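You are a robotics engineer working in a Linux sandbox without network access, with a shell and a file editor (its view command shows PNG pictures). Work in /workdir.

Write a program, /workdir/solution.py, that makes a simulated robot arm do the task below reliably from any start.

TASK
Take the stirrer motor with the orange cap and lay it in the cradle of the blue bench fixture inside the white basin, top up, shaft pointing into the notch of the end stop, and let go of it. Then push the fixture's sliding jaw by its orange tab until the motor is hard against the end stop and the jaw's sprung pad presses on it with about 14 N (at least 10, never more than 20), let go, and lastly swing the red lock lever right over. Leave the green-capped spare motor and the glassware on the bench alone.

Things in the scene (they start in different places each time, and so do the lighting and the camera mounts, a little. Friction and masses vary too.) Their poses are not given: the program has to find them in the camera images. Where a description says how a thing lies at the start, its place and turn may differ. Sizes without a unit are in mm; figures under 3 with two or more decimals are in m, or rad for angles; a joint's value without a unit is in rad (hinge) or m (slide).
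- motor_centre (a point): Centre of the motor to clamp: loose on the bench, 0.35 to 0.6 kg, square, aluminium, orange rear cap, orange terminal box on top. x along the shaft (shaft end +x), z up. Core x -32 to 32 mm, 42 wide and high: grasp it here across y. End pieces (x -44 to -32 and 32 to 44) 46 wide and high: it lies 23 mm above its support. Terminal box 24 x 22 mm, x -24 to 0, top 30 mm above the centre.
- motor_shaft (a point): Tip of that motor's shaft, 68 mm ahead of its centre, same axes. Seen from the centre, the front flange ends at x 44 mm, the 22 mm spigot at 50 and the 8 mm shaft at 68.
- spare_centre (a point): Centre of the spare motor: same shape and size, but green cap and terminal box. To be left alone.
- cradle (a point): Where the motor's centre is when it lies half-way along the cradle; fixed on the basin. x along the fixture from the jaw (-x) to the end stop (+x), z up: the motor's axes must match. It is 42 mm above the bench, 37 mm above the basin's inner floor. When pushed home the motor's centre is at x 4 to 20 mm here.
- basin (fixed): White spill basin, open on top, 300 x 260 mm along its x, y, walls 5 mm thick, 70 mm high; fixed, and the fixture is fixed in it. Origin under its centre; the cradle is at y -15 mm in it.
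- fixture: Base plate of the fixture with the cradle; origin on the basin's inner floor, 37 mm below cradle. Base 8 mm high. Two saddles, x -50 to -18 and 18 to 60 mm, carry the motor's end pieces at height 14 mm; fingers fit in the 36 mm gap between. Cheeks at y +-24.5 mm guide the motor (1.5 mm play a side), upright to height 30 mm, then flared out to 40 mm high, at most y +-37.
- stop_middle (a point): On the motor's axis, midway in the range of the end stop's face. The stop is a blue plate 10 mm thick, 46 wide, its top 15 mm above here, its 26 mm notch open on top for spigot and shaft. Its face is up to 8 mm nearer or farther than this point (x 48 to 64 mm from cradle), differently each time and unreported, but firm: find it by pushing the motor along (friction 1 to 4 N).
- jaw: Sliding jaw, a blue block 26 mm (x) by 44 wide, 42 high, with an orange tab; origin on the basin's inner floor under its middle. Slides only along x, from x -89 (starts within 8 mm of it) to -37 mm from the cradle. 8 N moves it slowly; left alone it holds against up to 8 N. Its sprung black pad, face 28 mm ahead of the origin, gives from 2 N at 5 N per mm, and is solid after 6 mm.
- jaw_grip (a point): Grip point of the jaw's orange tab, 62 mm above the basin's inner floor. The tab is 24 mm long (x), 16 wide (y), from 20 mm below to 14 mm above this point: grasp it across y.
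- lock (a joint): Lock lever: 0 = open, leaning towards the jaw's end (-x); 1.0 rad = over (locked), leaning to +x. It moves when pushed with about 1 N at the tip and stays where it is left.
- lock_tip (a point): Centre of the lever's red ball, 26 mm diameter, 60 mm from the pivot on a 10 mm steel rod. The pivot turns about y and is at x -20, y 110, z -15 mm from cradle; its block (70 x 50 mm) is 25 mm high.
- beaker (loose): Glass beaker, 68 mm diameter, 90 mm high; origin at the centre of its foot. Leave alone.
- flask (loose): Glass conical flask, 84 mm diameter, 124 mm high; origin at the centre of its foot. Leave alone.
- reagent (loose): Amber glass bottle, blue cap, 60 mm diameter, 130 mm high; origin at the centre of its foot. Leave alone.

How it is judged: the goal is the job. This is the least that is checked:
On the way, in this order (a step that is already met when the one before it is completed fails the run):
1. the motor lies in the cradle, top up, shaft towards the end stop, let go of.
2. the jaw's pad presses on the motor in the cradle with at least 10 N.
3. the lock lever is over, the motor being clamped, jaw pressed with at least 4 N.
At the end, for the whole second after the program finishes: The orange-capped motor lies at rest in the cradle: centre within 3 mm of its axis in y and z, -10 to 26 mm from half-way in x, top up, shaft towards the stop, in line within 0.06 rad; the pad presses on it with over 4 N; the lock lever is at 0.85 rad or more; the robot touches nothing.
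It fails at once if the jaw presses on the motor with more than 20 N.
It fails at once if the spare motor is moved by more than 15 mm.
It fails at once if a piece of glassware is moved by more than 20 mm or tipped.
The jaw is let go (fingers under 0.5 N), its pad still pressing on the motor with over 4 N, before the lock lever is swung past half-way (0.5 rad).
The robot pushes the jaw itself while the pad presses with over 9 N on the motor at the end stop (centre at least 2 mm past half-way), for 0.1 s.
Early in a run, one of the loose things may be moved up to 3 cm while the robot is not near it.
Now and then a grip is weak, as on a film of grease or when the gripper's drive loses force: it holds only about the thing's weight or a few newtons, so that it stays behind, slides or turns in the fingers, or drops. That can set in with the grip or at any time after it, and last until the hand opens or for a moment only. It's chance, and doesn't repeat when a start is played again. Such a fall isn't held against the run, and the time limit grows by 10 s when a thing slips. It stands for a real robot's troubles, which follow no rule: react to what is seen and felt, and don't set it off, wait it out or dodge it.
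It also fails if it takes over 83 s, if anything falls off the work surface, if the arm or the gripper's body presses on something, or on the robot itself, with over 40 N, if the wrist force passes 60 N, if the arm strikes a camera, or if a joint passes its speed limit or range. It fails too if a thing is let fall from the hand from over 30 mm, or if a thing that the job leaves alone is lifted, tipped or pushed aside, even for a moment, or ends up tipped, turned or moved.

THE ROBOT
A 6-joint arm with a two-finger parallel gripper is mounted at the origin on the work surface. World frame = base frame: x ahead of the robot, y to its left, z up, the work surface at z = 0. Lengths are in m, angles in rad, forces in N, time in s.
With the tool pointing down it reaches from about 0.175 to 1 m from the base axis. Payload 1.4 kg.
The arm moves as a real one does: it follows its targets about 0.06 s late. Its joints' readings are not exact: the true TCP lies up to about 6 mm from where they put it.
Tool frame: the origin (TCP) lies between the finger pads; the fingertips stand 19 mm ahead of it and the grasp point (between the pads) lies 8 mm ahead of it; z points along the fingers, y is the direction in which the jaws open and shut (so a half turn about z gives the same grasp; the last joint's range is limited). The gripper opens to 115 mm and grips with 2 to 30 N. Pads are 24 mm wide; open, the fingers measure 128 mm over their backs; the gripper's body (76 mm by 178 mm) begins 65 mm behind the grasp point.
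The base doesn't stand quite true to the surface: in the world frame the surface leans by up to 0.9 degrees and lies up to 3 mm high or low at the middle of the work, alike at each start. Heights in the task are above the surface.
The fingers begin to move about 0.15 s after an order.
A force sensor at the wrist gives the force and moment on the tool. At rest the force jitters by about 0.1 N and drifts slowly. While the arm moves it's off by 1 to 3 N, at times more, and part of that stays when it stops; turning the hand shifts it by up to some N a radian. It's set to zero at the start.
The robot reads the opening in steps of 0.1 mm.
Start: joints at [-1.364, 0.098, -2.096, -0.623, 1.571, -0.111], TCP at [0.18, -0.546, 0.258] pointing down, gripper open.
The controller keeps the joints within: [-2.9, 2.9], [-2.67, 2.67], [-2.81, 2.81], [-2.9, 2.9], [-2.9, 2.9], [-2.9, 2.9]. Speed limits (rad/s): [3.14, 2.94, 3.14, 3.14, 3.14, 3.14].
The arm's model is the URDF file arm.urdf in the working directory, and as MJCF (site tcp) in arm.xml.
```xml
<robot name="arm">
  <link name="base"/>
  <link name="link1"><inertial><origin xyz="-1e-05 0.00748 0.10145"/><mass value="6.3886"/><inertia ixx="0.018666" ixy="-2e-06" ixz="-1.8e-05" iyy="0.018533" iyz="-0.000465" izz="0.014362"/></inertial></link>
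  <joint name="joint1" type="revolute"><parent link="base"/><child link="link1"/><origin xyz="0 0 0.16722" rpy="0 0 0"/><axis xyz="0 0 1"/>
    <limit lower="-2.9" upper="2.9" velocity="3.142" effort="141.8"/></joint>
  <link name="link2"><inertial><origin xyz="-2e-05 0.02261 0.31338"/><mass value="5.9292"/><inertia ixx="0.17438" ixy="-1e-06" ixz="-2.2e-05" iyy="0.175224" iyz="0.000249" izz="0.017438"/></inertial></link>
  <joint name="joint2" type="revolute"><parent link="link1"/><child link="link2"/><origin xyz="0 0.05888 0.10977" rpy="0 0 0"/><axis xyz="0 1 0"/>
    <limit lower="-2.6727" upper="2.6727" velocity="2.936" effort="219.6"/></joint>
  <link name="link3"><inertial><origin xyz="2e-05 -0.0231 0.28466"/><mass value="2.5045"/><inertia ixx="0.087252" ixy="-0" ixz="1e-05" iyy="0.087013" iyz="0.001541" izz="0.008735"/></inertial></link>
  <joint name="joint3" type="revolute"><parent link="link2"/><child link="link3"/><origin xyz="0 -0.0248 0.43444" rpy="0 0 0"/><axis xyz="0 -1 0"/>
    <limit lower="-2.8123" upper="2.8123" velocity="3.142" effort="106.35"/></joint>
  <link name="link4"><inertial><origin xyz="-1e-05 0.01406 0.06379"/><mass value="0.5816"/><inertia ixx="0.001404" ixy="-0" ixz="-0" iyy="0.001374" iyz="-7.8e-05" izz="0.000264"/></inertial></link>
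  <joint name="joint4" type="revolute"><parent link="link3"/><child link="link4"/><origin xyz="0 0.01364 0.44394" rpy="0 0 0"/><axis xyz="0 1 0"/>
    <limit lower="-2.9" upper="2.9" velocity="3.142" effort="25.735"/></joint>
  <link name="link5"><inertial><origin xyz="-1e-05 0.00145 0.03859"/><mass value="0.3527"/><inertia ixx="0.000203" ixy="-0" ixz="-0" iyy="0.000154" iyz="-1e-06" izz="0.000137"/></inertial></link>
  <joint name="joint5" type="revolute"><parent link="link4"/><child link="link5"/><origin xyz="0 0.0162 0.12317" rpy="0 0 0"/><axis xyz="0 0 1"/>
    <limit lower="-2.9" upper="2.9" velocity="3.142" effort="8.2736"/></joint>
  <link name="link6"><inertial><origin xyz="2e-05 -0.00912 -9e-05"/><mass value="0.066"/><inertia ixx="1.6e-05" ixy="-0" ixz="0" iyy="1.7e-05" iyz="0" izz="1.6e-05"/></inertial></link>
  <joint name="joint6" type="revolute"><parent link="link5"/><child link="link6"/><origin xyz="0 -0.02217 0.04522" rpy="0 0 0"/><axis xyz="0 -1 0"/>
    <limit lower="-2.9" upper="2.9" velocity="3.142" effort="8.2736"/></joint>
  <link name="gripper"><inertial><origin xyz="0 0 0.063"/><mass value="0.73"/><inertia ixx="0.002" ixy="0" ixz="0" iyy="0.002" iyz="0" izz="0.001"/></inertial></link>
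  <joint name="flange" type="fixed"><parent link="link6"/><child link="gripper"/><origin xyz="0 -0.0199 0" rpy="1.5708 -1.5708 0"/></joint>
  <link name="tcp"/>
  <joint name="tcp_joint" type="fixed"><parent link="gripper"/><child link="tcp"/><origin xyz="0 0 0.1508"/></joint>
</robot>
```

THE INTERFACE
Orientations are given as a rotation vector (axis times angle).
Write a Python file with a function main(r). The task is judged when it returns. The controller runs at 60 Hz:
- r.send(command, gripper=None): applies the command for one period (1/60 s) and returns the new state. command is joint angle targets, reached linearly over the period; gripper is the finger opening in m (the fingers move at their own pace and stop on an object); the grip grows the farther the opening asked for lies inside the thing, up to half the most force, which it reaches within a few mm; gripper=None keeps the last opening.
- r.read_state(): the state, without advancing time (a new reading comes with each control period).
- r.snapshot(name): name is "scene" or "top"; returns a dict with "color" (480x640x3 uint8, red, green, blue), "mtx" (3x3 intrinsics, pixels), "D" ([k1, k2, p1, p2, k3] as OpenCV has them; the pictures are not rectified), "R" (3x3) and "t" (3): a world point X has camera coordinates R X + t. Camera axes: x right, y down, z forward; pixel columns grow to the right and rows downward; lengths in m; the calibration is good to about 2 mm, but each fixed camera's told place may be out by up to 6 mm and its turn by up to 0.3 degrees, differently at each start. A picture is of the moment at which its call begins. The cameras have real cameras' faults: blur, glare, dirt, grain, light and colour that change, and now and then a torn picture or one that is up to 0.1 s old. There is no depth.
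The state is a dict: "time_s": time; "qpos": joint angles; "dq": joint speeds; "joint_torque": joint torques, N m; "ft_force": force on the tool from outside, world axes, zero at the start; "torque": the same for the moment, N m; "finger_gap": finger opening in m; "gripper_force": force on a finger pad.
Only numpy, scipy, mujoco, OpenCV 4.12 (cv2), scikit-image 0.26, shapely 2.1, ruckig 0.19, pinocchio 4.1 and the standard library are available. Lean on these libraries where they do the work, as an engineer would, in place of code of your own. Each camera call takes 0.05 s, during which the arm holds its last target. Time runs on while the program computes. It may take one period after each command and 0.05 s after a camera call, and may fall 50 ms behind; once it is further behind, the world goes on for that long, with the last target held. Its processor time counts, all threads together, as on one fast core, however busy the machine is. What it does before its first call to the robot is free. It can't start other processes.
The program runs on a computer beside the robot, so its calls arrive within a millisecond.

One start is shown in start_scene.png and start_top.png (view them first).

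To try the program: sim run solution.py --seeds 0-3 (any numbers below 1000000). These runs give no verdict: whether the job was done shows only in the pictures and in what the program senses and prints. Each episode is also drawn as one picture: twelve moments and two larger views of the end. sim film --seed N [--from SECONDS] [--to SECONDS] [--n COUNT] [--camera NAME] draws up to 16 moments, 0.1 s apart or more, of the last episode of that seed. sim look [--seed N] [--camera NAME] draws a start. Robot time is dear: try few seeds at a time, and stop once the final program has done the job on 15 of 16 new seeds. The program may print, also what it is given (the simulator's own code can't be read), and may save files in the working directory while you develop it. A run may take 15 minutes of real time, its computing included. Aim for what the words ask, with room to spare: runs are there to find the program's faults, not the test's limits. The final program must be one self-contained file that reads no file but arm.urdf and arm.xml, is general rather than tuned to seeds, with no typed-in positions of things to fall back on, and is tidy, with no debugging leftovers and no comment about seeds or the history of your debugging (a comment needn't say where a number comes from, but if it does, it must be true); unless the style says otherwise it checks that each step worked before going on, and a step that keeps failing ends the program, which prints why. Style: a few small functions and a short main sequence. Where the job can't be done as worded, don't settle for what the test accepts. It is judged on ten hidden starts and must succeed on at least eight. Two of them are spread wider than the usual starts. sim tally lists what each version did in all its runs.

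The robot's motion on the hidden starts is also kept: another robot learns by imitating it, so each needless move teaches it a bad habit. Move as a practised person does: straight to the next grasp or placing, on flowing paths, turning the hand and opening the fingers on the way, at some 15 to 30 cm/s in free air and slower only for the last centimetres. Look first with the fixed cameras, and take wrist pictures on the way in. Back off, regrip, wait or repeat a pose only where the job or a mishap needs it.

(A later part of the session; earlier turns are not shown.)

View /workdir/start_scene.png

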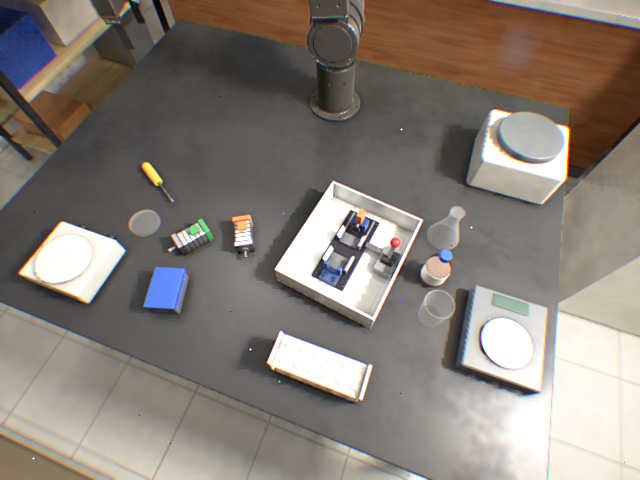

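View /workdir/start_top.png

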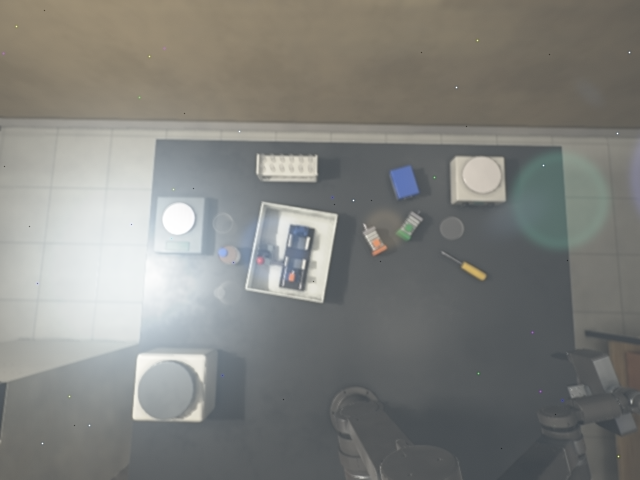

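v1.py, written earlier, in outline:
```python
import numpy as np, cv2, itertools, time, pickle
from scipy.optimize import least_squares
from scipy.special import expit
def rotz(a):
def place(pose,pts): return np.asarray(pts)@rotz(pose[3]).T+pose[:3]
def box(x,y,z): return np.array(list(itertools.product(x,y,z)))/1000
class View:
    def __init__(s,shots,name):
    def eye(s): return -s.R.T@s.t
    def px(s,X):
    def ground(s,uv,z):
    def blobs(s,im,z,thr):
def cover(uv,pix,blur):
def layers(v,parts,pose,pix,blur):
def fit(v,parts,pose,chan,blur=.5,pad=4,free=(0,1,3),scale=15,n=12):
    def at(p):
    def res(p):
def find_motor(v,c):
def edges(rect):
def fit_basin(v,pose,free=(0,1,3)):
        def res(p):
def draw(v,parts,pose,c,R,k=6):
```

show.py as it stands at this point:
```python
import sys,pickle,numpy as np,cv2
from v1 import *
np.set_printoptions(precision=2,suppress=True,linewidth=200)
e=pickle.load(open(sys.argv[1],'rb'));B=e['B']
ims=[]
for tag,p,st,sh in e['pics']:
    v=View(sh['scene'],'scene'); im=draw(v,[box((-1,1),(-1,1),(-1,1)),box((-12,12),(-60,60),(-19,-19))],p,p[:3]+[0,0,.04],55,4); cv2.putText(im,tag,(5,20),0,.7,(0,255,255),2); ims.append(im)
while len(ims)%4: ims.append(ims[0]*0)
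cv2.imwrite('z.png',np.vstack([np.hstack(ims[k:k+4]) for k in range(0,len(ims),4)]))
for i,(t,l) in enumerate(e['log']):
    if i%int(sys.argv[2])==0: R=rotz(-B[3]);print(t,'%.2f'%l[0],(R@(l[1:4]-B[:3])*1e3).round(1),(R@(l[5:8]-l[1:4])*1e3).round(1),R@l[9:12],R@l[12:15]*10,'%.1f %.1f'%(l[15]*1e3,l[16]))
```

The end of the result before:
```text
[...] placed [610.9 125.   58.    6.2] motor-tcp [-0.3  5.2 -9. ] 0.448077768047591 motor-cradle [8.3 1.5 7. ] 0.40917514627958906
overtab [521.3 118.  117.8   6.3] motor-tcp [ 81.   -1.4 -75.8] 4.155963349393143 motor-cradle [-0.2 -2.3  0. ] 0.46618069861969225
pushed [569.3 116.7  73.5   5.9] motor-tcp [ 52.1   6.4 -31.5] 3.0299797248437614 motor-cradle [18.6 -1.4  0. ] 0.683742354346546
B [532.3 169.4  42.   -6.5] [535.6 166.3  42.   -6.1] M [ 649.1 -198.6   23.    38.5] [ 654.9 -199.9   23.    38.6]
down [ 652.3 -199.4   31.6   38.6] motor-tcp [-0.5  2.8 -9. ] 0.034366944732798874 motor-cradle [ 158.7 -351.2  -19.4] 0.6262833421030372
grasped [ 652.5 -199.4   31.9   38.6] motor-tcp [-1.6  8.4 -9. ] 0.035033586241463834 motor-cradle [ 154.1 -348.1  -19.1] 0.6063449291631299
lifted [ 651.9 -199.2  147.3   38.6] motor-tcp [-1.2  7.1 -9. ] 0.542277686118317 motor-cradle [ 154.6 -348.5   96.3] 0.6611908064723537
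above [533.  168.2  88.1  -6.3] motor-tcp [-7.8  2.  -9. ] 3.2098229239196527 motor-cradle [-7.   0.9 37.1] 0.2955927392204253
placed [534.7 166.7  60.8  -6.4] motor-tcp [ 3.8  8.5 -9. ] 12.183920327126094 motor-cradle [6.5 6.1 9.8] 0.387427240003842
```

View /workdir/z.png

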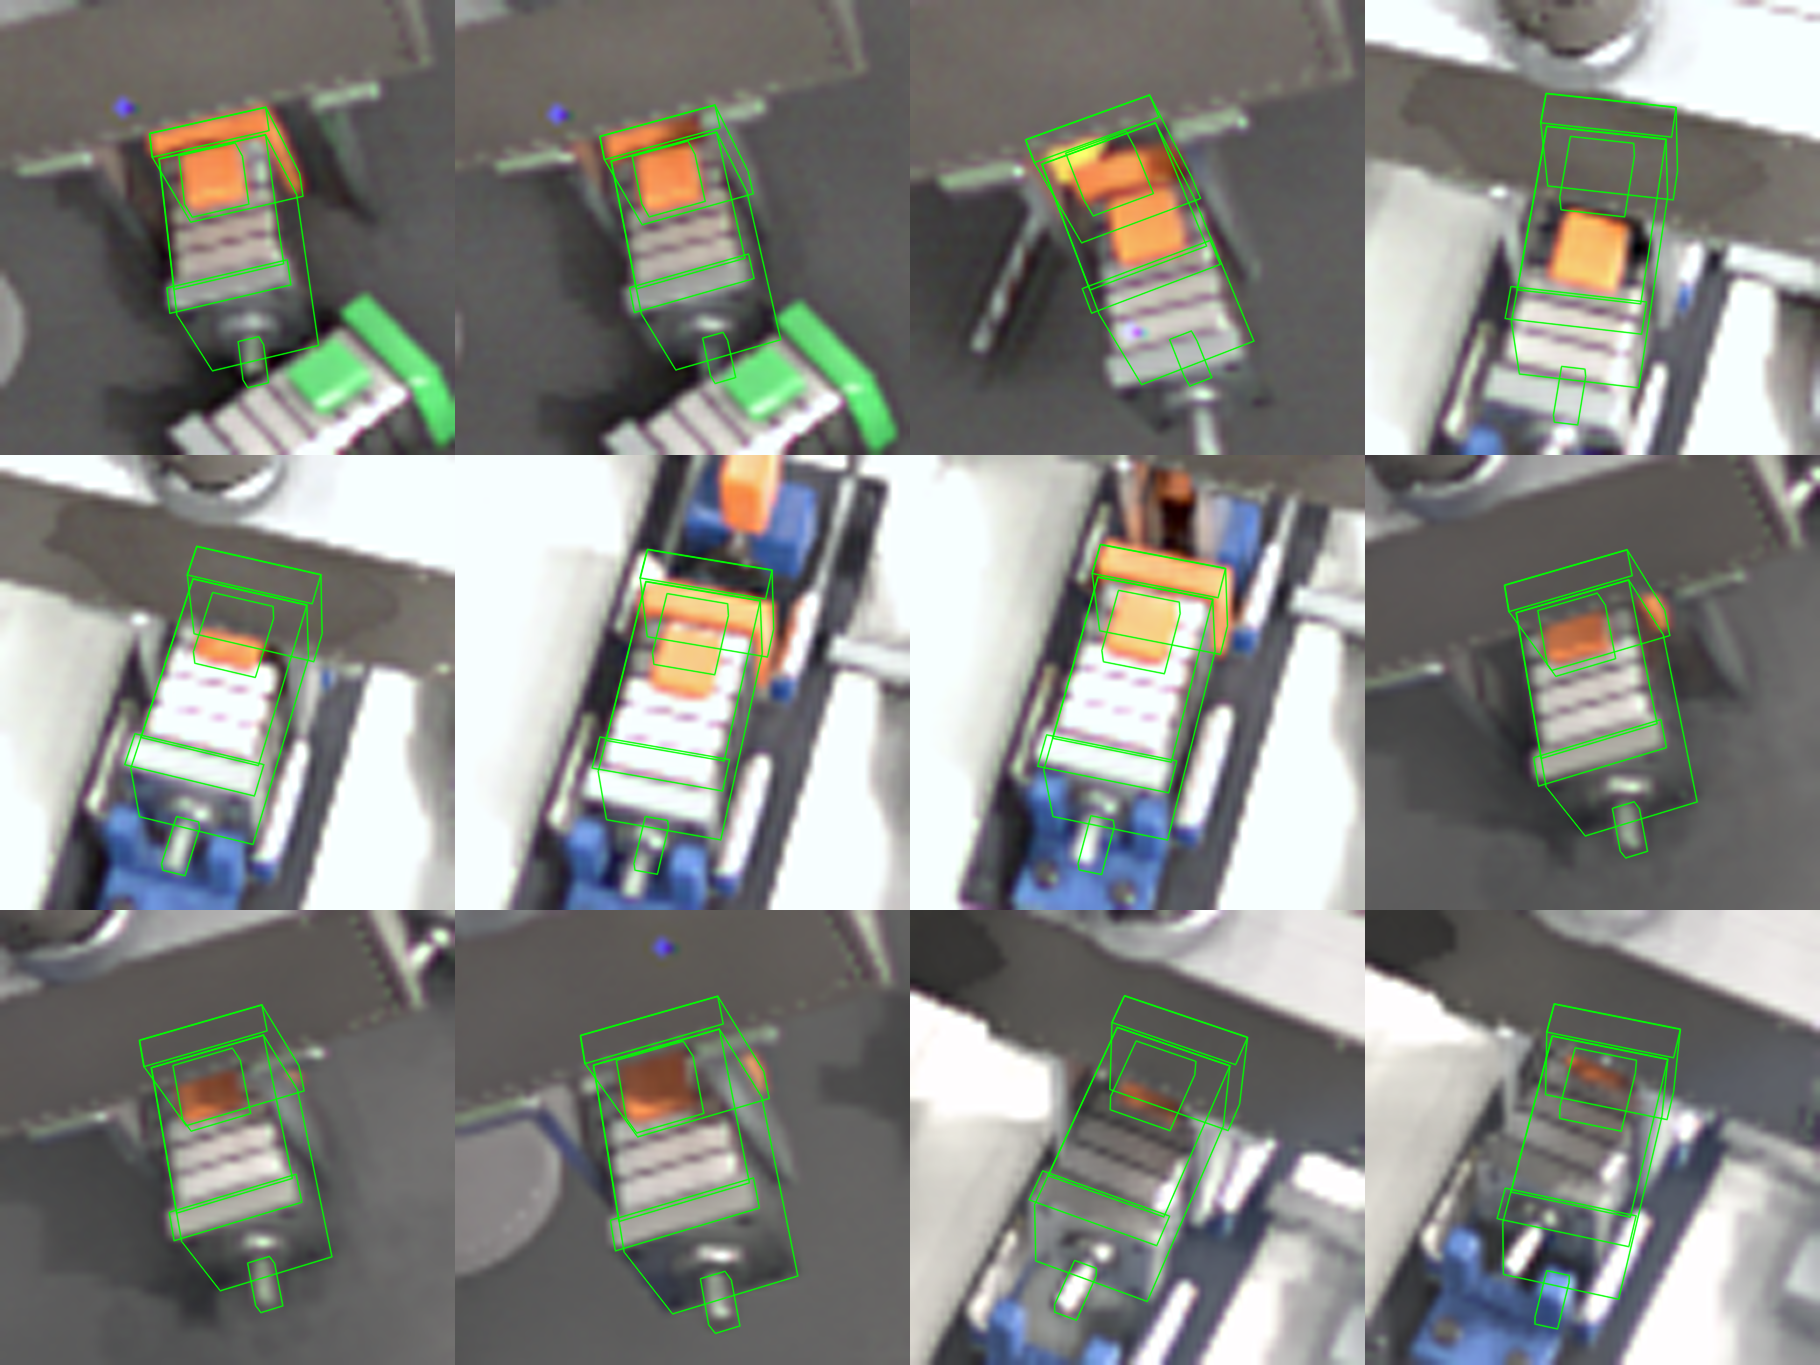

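```bash
cd /workdir; cat > s3.py <<'E'
import sys,pickle,numpy as np,cv2
from v1 import *
ims=[]
for f in('data/ex_608.pkl','data/ex_534.pkl'):
  e=pickle.load(open(f,'rb'))
  for tag,p,st,sh in e['pics']:
    if tag not in('hover','above'): continue
    for n,R,k in(('scene',70,5),('top',50,7)):
      v=View(sh[n],n)
      ims.append(draw(v,[box((-38,38),(-89,89),(57,57)),box((-38,38),(-89,89),(130,130))] if 0 else [],p,p[:3]+[0,0,.08],R,k)[:700,:700])
      for X in box((-38,38),(-89,89),(57,130)):
        uv=(v.px(place(p,X))-v.px(p[:3]+[0,0,.08]).round()+R+.5)*k-.5; cv2.circle(ims[-1],tuple(uv.round().astype(int).tolist()),3,(0,255,0),-1)
cv2.imwrite('z.png',cv2.resize(np.vstack([np.hstack(ims[k:k+4]) for k in range(0,8,4)]),None,fx=.72,fy=.72,interpolation=cv2.INTER_AREA))
E
python s3.py
```

View /workdir/z.png

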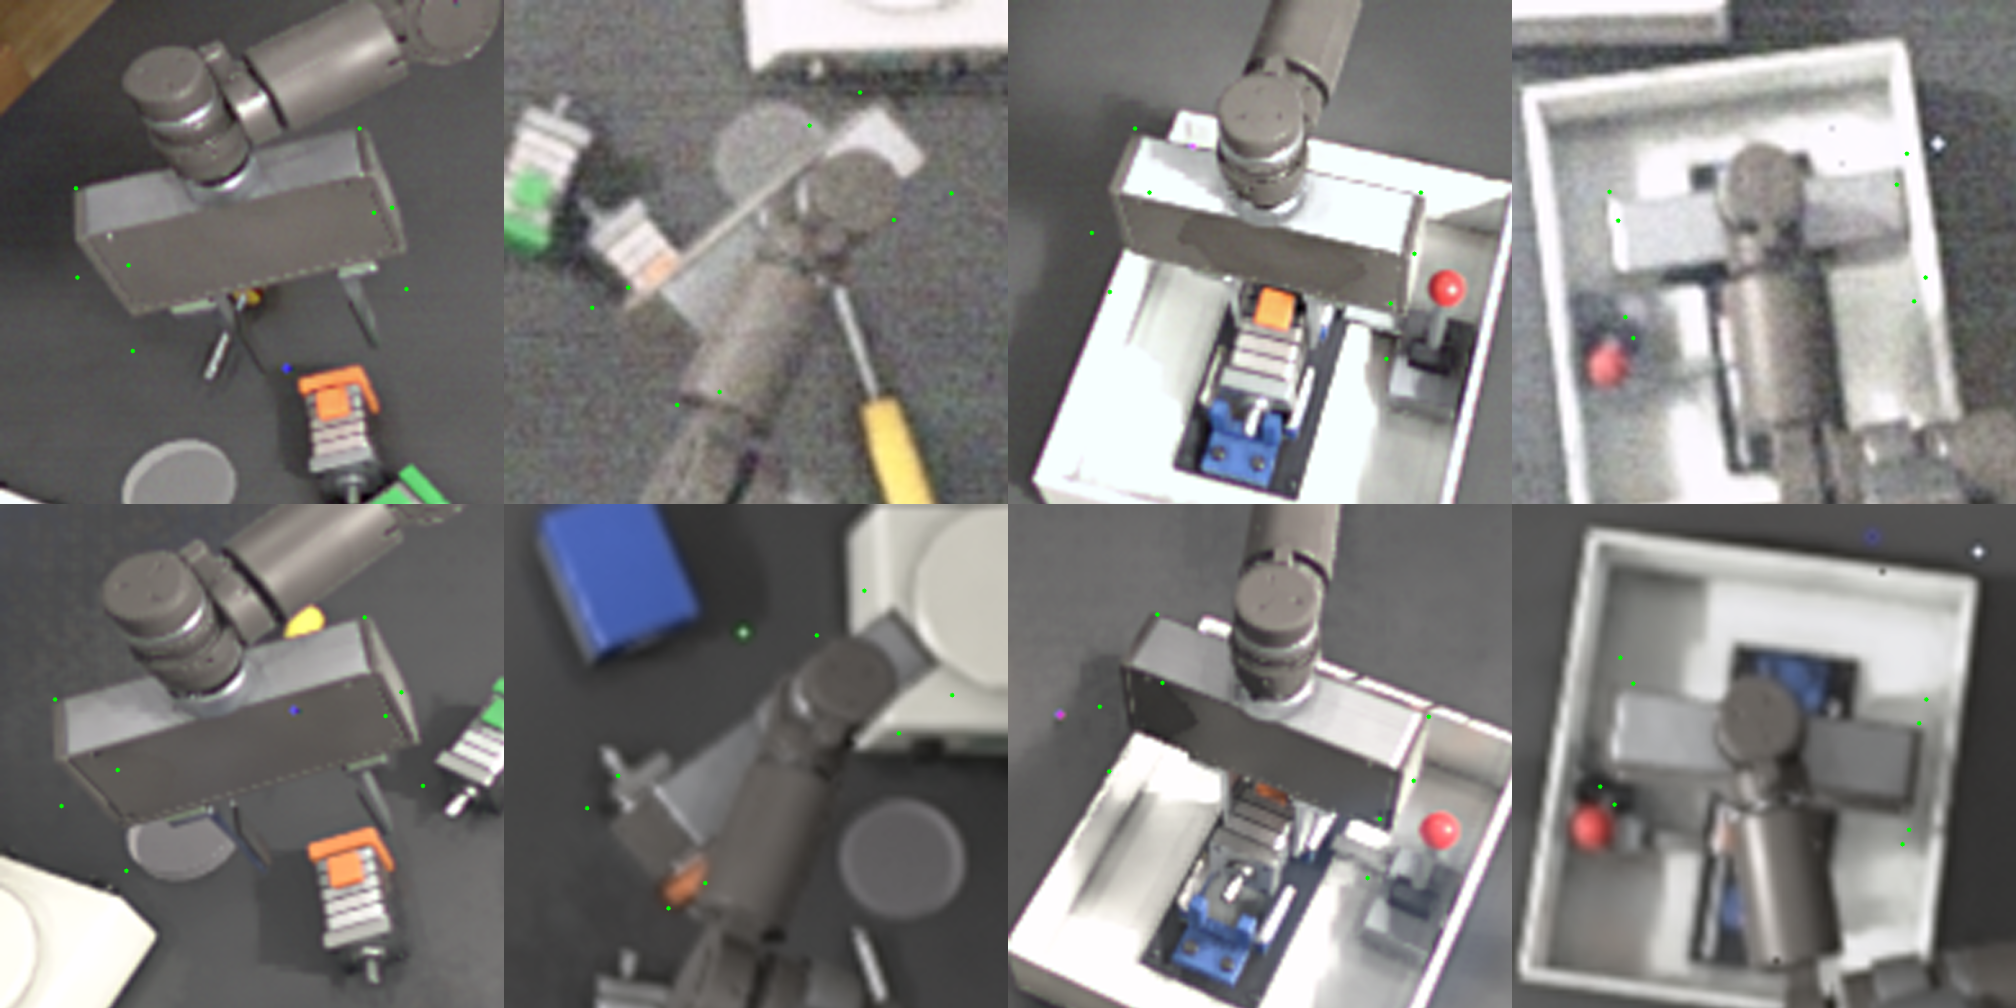

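```bash
cd /workdir; python show.py data/ex_534.pkl 6 | sed -n 40,85p
```

```bash
cd /workdir; cat > s3.py <<'E'
import sys,pickle,numpy as np,cv2
from v1 import *
ims=[]
for f,tags in(('data/ex_608.pkl',('hover','lifted','overtab')),('data/ex_534.pkl',('lifted','above','placed'))):
  e=pickle.load(open(f,'rb'))
  for tag,p,st,sh in e['pics']:
    if tag not in tags: continue
    v=View(sh['scene'],'scene'); R,k=56,6
    ims.append(draw(v,[],p,p[:3]+[0,0,.055],R,k))
    for X in box((-24,24),(-89,89),(62,136)):
        uv=(v.px(place(p,X))-v.px(p[:3]+[0,0,.055]).round()+R+.5)*k-.5; cv2.circle(ims[-1],tuple(uv.round().astype(int).tolist()),2,(0,255,0),-1)
cv2.imwrite('z2.png',np.vstack([np.hstack(ims[k:k+3]) for k in range(0,6,3)]))
E
python s3.py
```

View /workdir/z2.png

```text
hover 4.63 [ 157.7 -351.9  -11. ] [-0.9  0.1 -2.2] [-3.97  0.18 -0.01] [0.22 0.71 0.56] 75.0 0.0
hover 4.73 [ 157.7 -351.9  -11. ] [-0.  -0.  -0.3] [-3.66  0.14  0.52] [0.09 0.84 0.6 ] 75.0 0.0
down 5.03 [ 157.7 -351.9  -11. ] [ 0.4 -0.1  0.9] [-3.69 -0.07  0.12] [0.14 0.76 0.47] 75.0 0.0
down 5.13 [ 157.7 -351.9  -11. ] [ 0.4 -0.1  0.9] [-3.71 -0.13  0.16] [0.17 0.76 0.51] 75.0 0.0
down 5.23 [ 157.7 -351.9  -11. ] [ 0.4 -0.1  0.9] [-3.75  0.03  0.17] [0.19 0.82 0.45] 67.4 0.0
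down 5.33 [ 157.7 -351.9  -11. ] [ 0.4 -0.1  0.8] [-3.85 -0.1   0.3 ] [0.18 0.8  0.5 ] 52.7 0.0
down 5.43 [ 157.7 -351.9  -11. ] [ 0.5 -0.1  0.9] [-3.96  0.47  0.62] [0.31 1.28 0.37] 42.1 14.9
down 5.53 [ 157.7 -351.9  -11. ] [ 0.5 -0.1  0.9] [-3.66 -0.   -0.11] [-0.48  0.36  0.52] 42.1 14.9
down 5.63 [ 157.7 -351.9  -11. ] [ 0.5 -0.1  0.9] [-3.67  0.09 -0.42] [-0.44  0.3   0.69] 42.1 14.9
down 5.73 [ 157.7 -351.9  -11. ] [ 0.5 -0.1  0.9] [-3.64 -0.06 -0.23] [-0.51  0.26  0.58] 42.1 14.9
down 5.83 [ 157.7 -351.9  -11. ] [ 0.5 -0.1  0.9] [-3.65  0.12 -0.45] [-0.49  0.23  0.6 ] 42.1 14.9
down 5.93 [ 157.7 -351.9  -11. ] [ 0.5 -0.1  0.9] [-3.7  -0.02 -0.36] [-0.45  0.32  0.56] 42.1 14.9
down 6.03 [ 157.7 -351.9  -11. ] [ 0.5 -0.1  0.9] [-3.6  -0.06 -0.18] [-0.42  0.22  0.59] 42.1 14.9
grasped 6.33 [ 157.7 -351.9  -11. ] [ 0.5 -0.1  0.9] [-3.6   0.08 -0.39] [-0.49  0.31  0.6 ] 42.1 14.9
grasped 6.43 [ 157.7 -351.9   -9.7] [ 0.5 -0.1 -0.4] [-2.96 -0.08 -1.49] [-0.7  -0.52  0.59] 42.1 14.9
grasped 6.53 [ 157.7 -351.9   -2. ] [-0.8  0.2 -6.8] [-3.89 -0.11 -5.  ] [0.03 0.75 0.49] 42.1 14.9
grasped 6.63 [ 157.7 -351.9   11.9] [ -1.7   0.5 -11.1] [-3.   -0.07 -4.08] [0.01 0.79 0.5 ] 42.1 14.9
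grasped 6.73 [ 157.7 -351.9   27.2] [-0.6  0.2 -8.3] [-4.63 -1.13 -3.96] [-0.01  0.71  0.59] 42.1 14.9
grasped 6.83 [ 157.7 -351.9   42.4] [ 0.6 -0.2 -5.4] [-3.46 -0.78 -4.21] [0.01 0.61 0.54] 42.1 14.9
grasped 6.93 [ 157.7 -351.9   57.7] [ 0.5 -0.1 -5.2] [-3.96 -0.51 -4.12] [-0.02  0.67  0.52] 42.1 14.9
grasped 7.03 [ 157.7 -351.9   72.9] [-0.4  0.1 -6.4] [-4.7   0.5  -3.87] [0.04 0.79 0.56] 42.1 14.9
grasped 7.13 [ 157.7 -351.9   88.1] [-0.9  0.3 -7. ] [-4.26 -0.12 -4.15] [0.02 0.85 0.48] 42.1 14.9
grasped 7.23 [ 157.7 -351.9  100.5] [-0.6  0.2 -4.2] [-4.45 -0.26 -3.03] [-0.01  0.91  0.47] 42.1 14.9
grasped 7.33 [ 157.7 -351.9  105.5] [ 0.6 -0.2  2. ] [-3.08  0.12 -3.12] [0.06 0.64 0.48] 42.1 14.9
grasped 7.43 [ 157.7 -351.9  106. ] [ 0.9 -0.2  3.4] [-3.76 -0.22 -3.57] [-0.04  0.91  0.5 ] 42.1 14.9
grasped 7.53 [ 157.7 -351.9  106. ] [ 0.3 -0.1  0.9] [-3.89 -0.11 -4.05] [-0.05  0.65  0.5 ] 42.1 14.9
lifted 7.83 [ 157.7 -351.9  106. ] [-0.3  0.1 -1.1] [-3.52  0.13 -3.76] [0.08 0.69 0.46] 42.1 14.9
lifted 7.93 [ 157.2 -350.7  106. ] [ 0.3 -1.1 -1.1] [-3.42 -0.24 -3.74] [-0.36  0.56  0.48] 42.1 14.9
lifted 8.03 [ 152.9 -341.1  106. ] [ 3.1 -7.3 -1.7] [-2.91 -2.09 -3.87] [-1.66  0.05  0.53] 42.1 14.9
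lifted 8.13 [ 144.  -321.2  105.9] [  5.7 -13.   -2.1] [-3.37 -0.41 -3.23] [-1.35 -0.03  0.53] 42.1 14.9
lifted 8.23 [ 133.7 -298.3  105.8] [  4.9 -12.8  -2.3] [-2.17  0.2  -4.26] [0.06 0.67 0.52] 42.1 14.9
lifted 8.33 [ 123.4 -275.4  105.8] [  4.  -11.7  -2. ] [-3.15  0.78 -5.23] [0.19 0.79 0.43] 42.1 14.9
lifted 8.43 [ 113.2 -252.4  105.7] [  4.3 -11.5  -1.4] [-4.03  0.61 -4.17] [0.01 0.56 0.42] 42.1 14.9
lifted 8.53 [ 102.9 -229.5  105.7] [  4.4 -11.5  -1.3] [-3.91  0.57 -3.93] [-0.01  0.53  0.47] 42.1 14.9
lifted 8.63 [  92.6 -206.5  105.6] [  4.4 -11.5  -1.3] [-2.09  0.36 -3.65] [0.1  0.49 0.46] 42.1 14.9
lifted 8.73 [  82.3 -183.6  105.5] [  4.4 -11.5  -1.3] [-3.16 -0.56 -4.09] [0.08 0.56 0.4 ] 42.1 14.9
lifted 8.83 [  72.  -160.6  105.5] [  4.4 -11.6  -1.2] [-2.68  0.63 -3.73] [0.11 0.51 0.39] 42.1 14.9
lifted 8.93 [  61.7 -137.7  105.4] [  4.4 -11.6  -1.2] [-2.76  0.29 -3.78] [0.2  0.52 0.37] 42.1 14.9
lifted 9.03 [  51.4 -114.7  105.3] [  4.4 -11.6  -1.1] [-2.8   0.75 -3.9 ] [0.18 0.42 0.39] 42.1 14.9
lifted 9.13 [ 41.1 -91.8 105.3] [  4.4 -11.7  -1.1] [-1.6   0.27 -4.66] [0.11 0.47 0.39] 42.1 14.9
lifted 9.23 [ 30.9 -68.8 105.2] [  4.4 -11.7  -1.1] [-2.45  1.19 -5.2 ] [0.14 0.43 0.23] 42.1 14.9
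lifted 9.33 [ 20.6 -45.9 105.1] [  4.4 -11.7  -1. ] [-1.96  0.3  -4.28] [0.17 0.36 0.33] 42.1 14.9
lifted 9.43 [ 10.4 -23.3 104.8] [  4.3 -11.4  -0.8] [-3.32  0.65 -4.65] [0.28 0.44 0.34] 42.1 14.9
lifted 9.53 [  2.7  -6.2 100.9] [ 2.7 -7.   2.7] [-2.57  2.73 -3.9 ] [1.12 1.2  0.3 ] 42.1 14.9
lifted 9.63 [-0.1 -0.3 89.8] [1.  0.3 9.8] [-2.94  2.61 -2.3 ] [1.65 1.02 0.31] 42.1 14.9
lifted 9.73 [-0.5 -0.  75. ] [ 0.6  2.2 11.2] [-1.99  0.26 -4.05] [0.   0.08 0.29] 42.1 14.9
```

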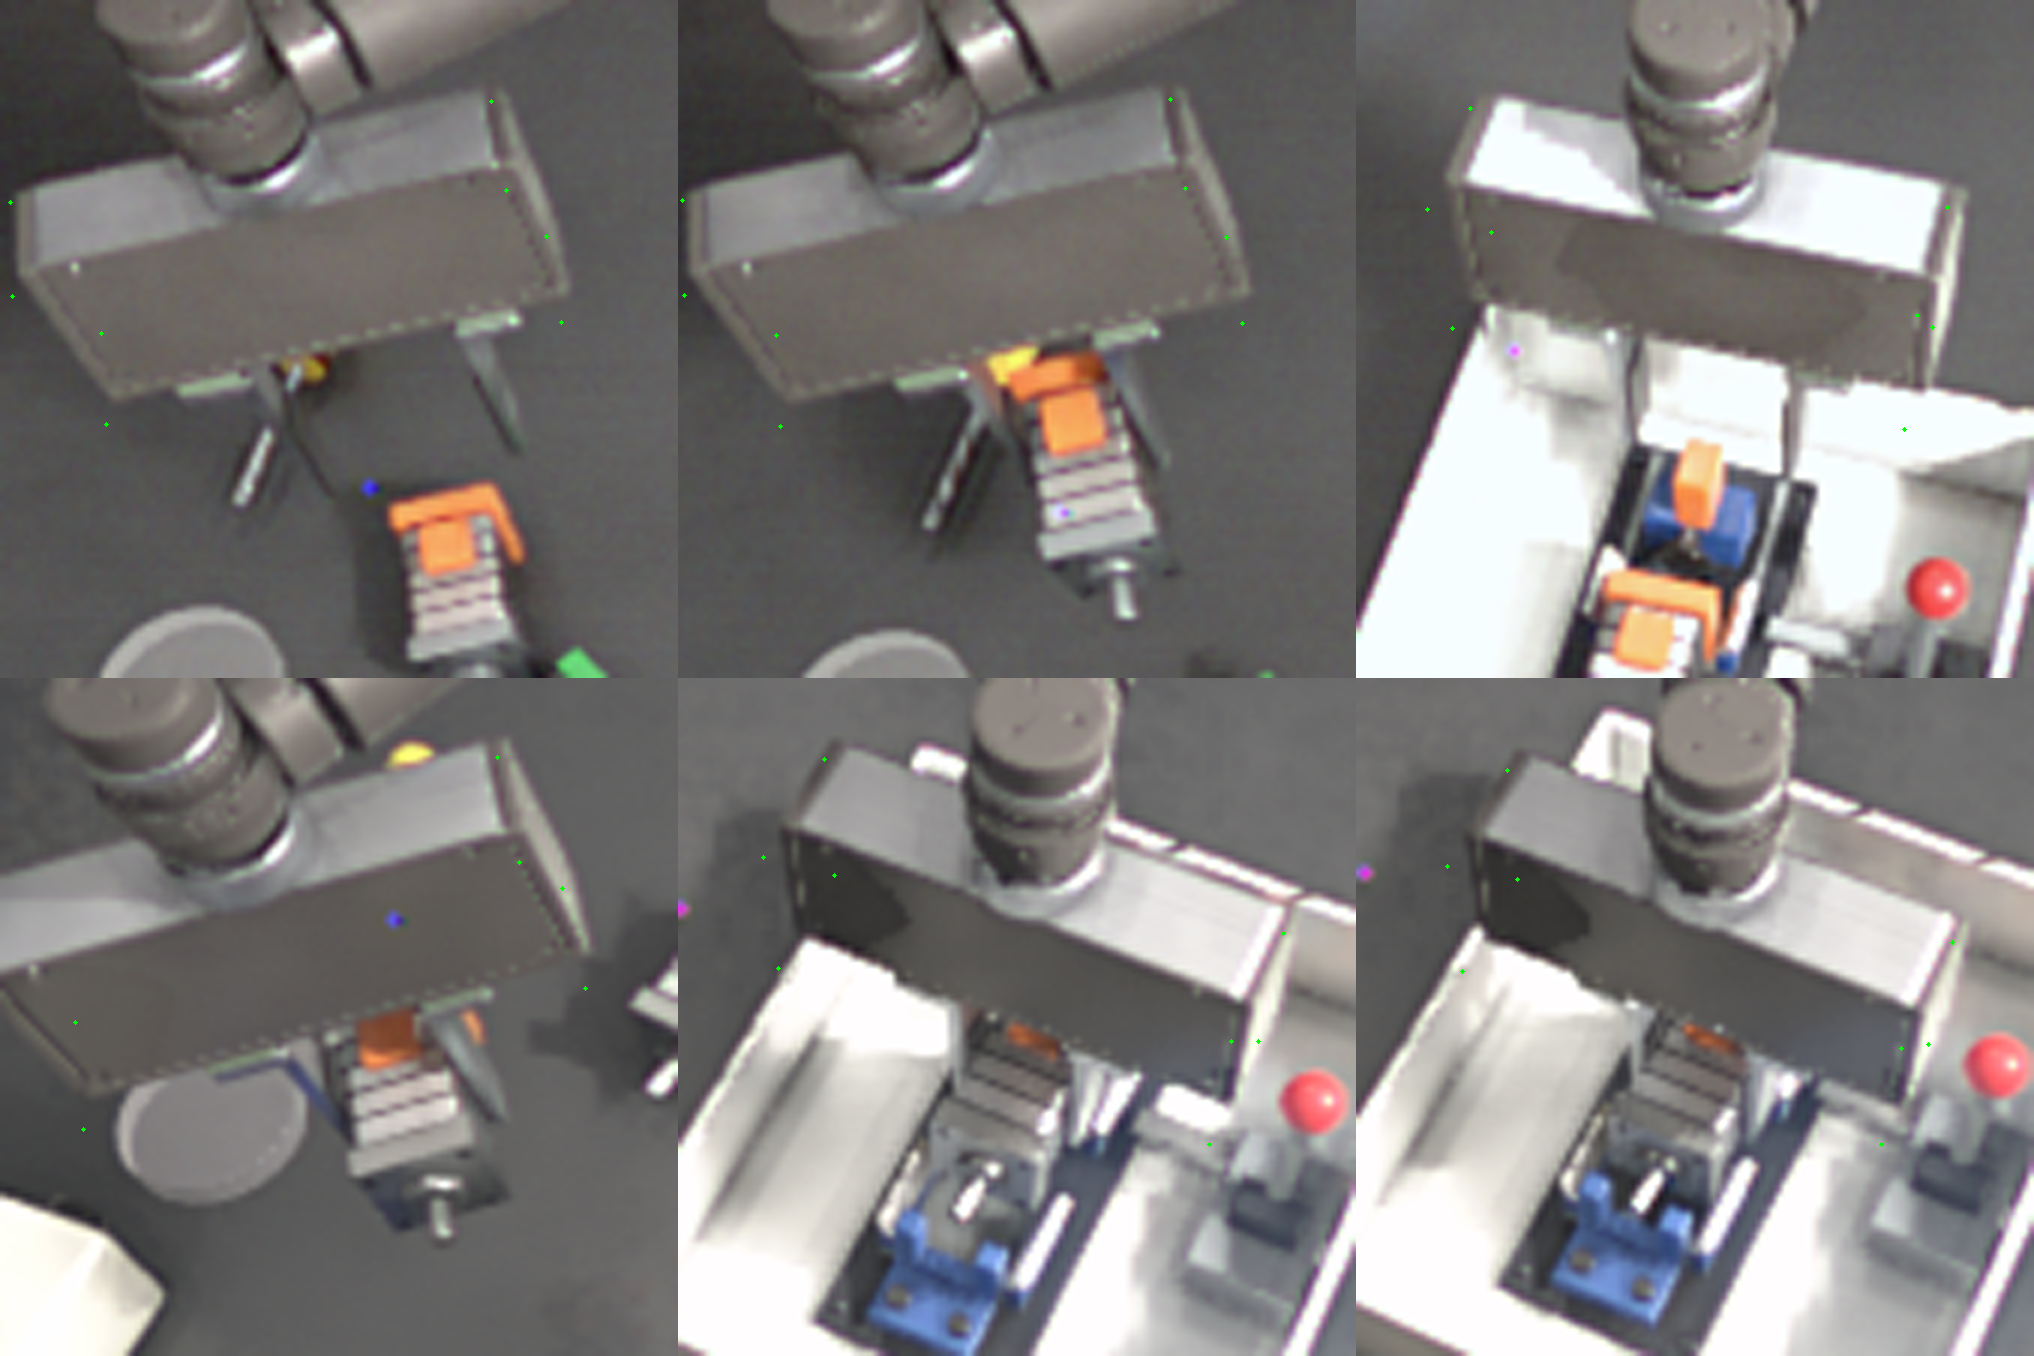

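```bash
cd /workdir; sed '/^def main/,$d' ex1.py > ex2.py; cat >> ex2.py <<'E'
def main(r):
    d={n:[r.snapshot(n) for _ in range(3)] for n in('scene','top')}
    o=survey(d); B=(o['scene'][1]+o['top'][1])/2; M=(o['scene'][2]+o['top'][2])/2
    a=Arm(r); at=lambda P,x,y,z:np.r_[place(P,np.array([x,y,z])/1000),P[3]]
    pts=[('motor',at(M,16,0,0),.044),('bench',np.array([.30,-.2,0,0]),0),('bench',np.array([.25,.15,0,0]),0),('floor',at(B,0,-70,0),.005),('floor',at(B,100,80,0),.005)]
    try:
        for tag,p,z in pts:
            w=lambda h:np.r_[p[:2],h,p[3]]
            up=a.pose.copy(); up[2]=max(.13,up[2])
            a.move([(up,.25),(w(.13),.3)],.075 if tag=='motor' else .004); a.pic('h'+tag)
            a.move([(w(z+.019+.02),.15)],.004); a.wait(.3); f=a.st['ft_force'][2]
            a.move([(w(z+.019-.015),.012)],stop=lambda:a.st['ft_force'][2]-f>4)
            t=a.fk(a.st['qpos']); print(tag,t[:2].round(3),'surface z mm %.1f'%((t[2]-.019-z)*1e3)); a.pic(tag)
        a.move([(w(.13),.2)])
    finally:
        f='data/tc_%d.pkl'%round(B[0]*1e3); print(f); pickle.dump(dict(d=d,B=B,M=M,log=a.log,pics=a.pics),open(f,'wb'))
E
sim run ex2.py --seeds 0,1,5,7
```

```text
seed 0: ran (29.62 s, 0.28 s of it while the program computed)
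  peaks (forces smoothed over 0.04 s; joint_speed as a share of its limit): {'wrist_N': 31.09, 'joint_speed': 0.84}
  printed:
    motor [ 0.609 -0.146] surface z mm 6.9
    bench [ 0.3 -0.2] surface z mm 5.2
    bench [0.266 0.155] surface z mm 1.0
    floor [0.528 0.126] surface z mm 3.2
    floor [0.656 0.253] surface z mm 2.9
    data/tc_542.pkl
seed 1: ran (29.42 s, 0.23 s of it while the program computed)
  peaks (forces smoothed over 0.04 s; joint_speed as a share of its limit): {'wrist_N': 41.54, 'joint_speed': 0.85}
  printed:
    motor [ 0.602 -0.285] surface z mm 8.6
    bench [ 0.3 -0.2] surface z mm 5.2
    bench [0.266 0.155] surface z mm 0.9
    floor [0.58  0.178] surface z mm 3.1
    floor [0.651 0.344] surface z mm 2.1
    data/tc_567.pkl
seed 5: ran (28.94 s, 0.29 s of it while the program computed)
  peaks (forces smoothed over 0.04 s; joint_speed as a share of its limit): {'wrist_N': 41.2, 'joint_speed': 0.85}
  printed:
    motor [ 0.552 -0.249] surface z mm 7.8
    bench [ 0.3 -0.2] surface z mm 5.2
    bench [0.266 0.155] surface z mm 0.9
    floor [ 0.507 -0.05 ] surface z mm 4.9
    floor [0.619 0.091] surface z mm 4.2
    data/tc_513.pkl
seed 7: ran (29.82 s, 0.33 s of it while the program computed)
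  peaks (forces smoothed over 0.04 s; joint_speed as a share of its limit): {'wrist_N': 41.39, 'joint_speed': 0.85}
  printed:
    motor [ 0.665 -0.189] surface z mm 7.8
    bench [ 0.3 -0.2] surface z mm 5.2
    bench [0.266 0.155] surface z mm 0.9
    floor [0.526 0.098] surface z mm 3.4
    floor [0.642 0.236] surface z mm 2.9
    data/tc_534.pkl
seed 0 drawn, picture: /workdir/pics/film_18_0.png
seed 1 drawn, picture: /workdir/pics/film_18_1.png
seed 5 drawn, picture: /workdir/pics/film_18_5.png
seed 7 drawn, picture: /workdir/pics/film_18_7.png
4 run
```

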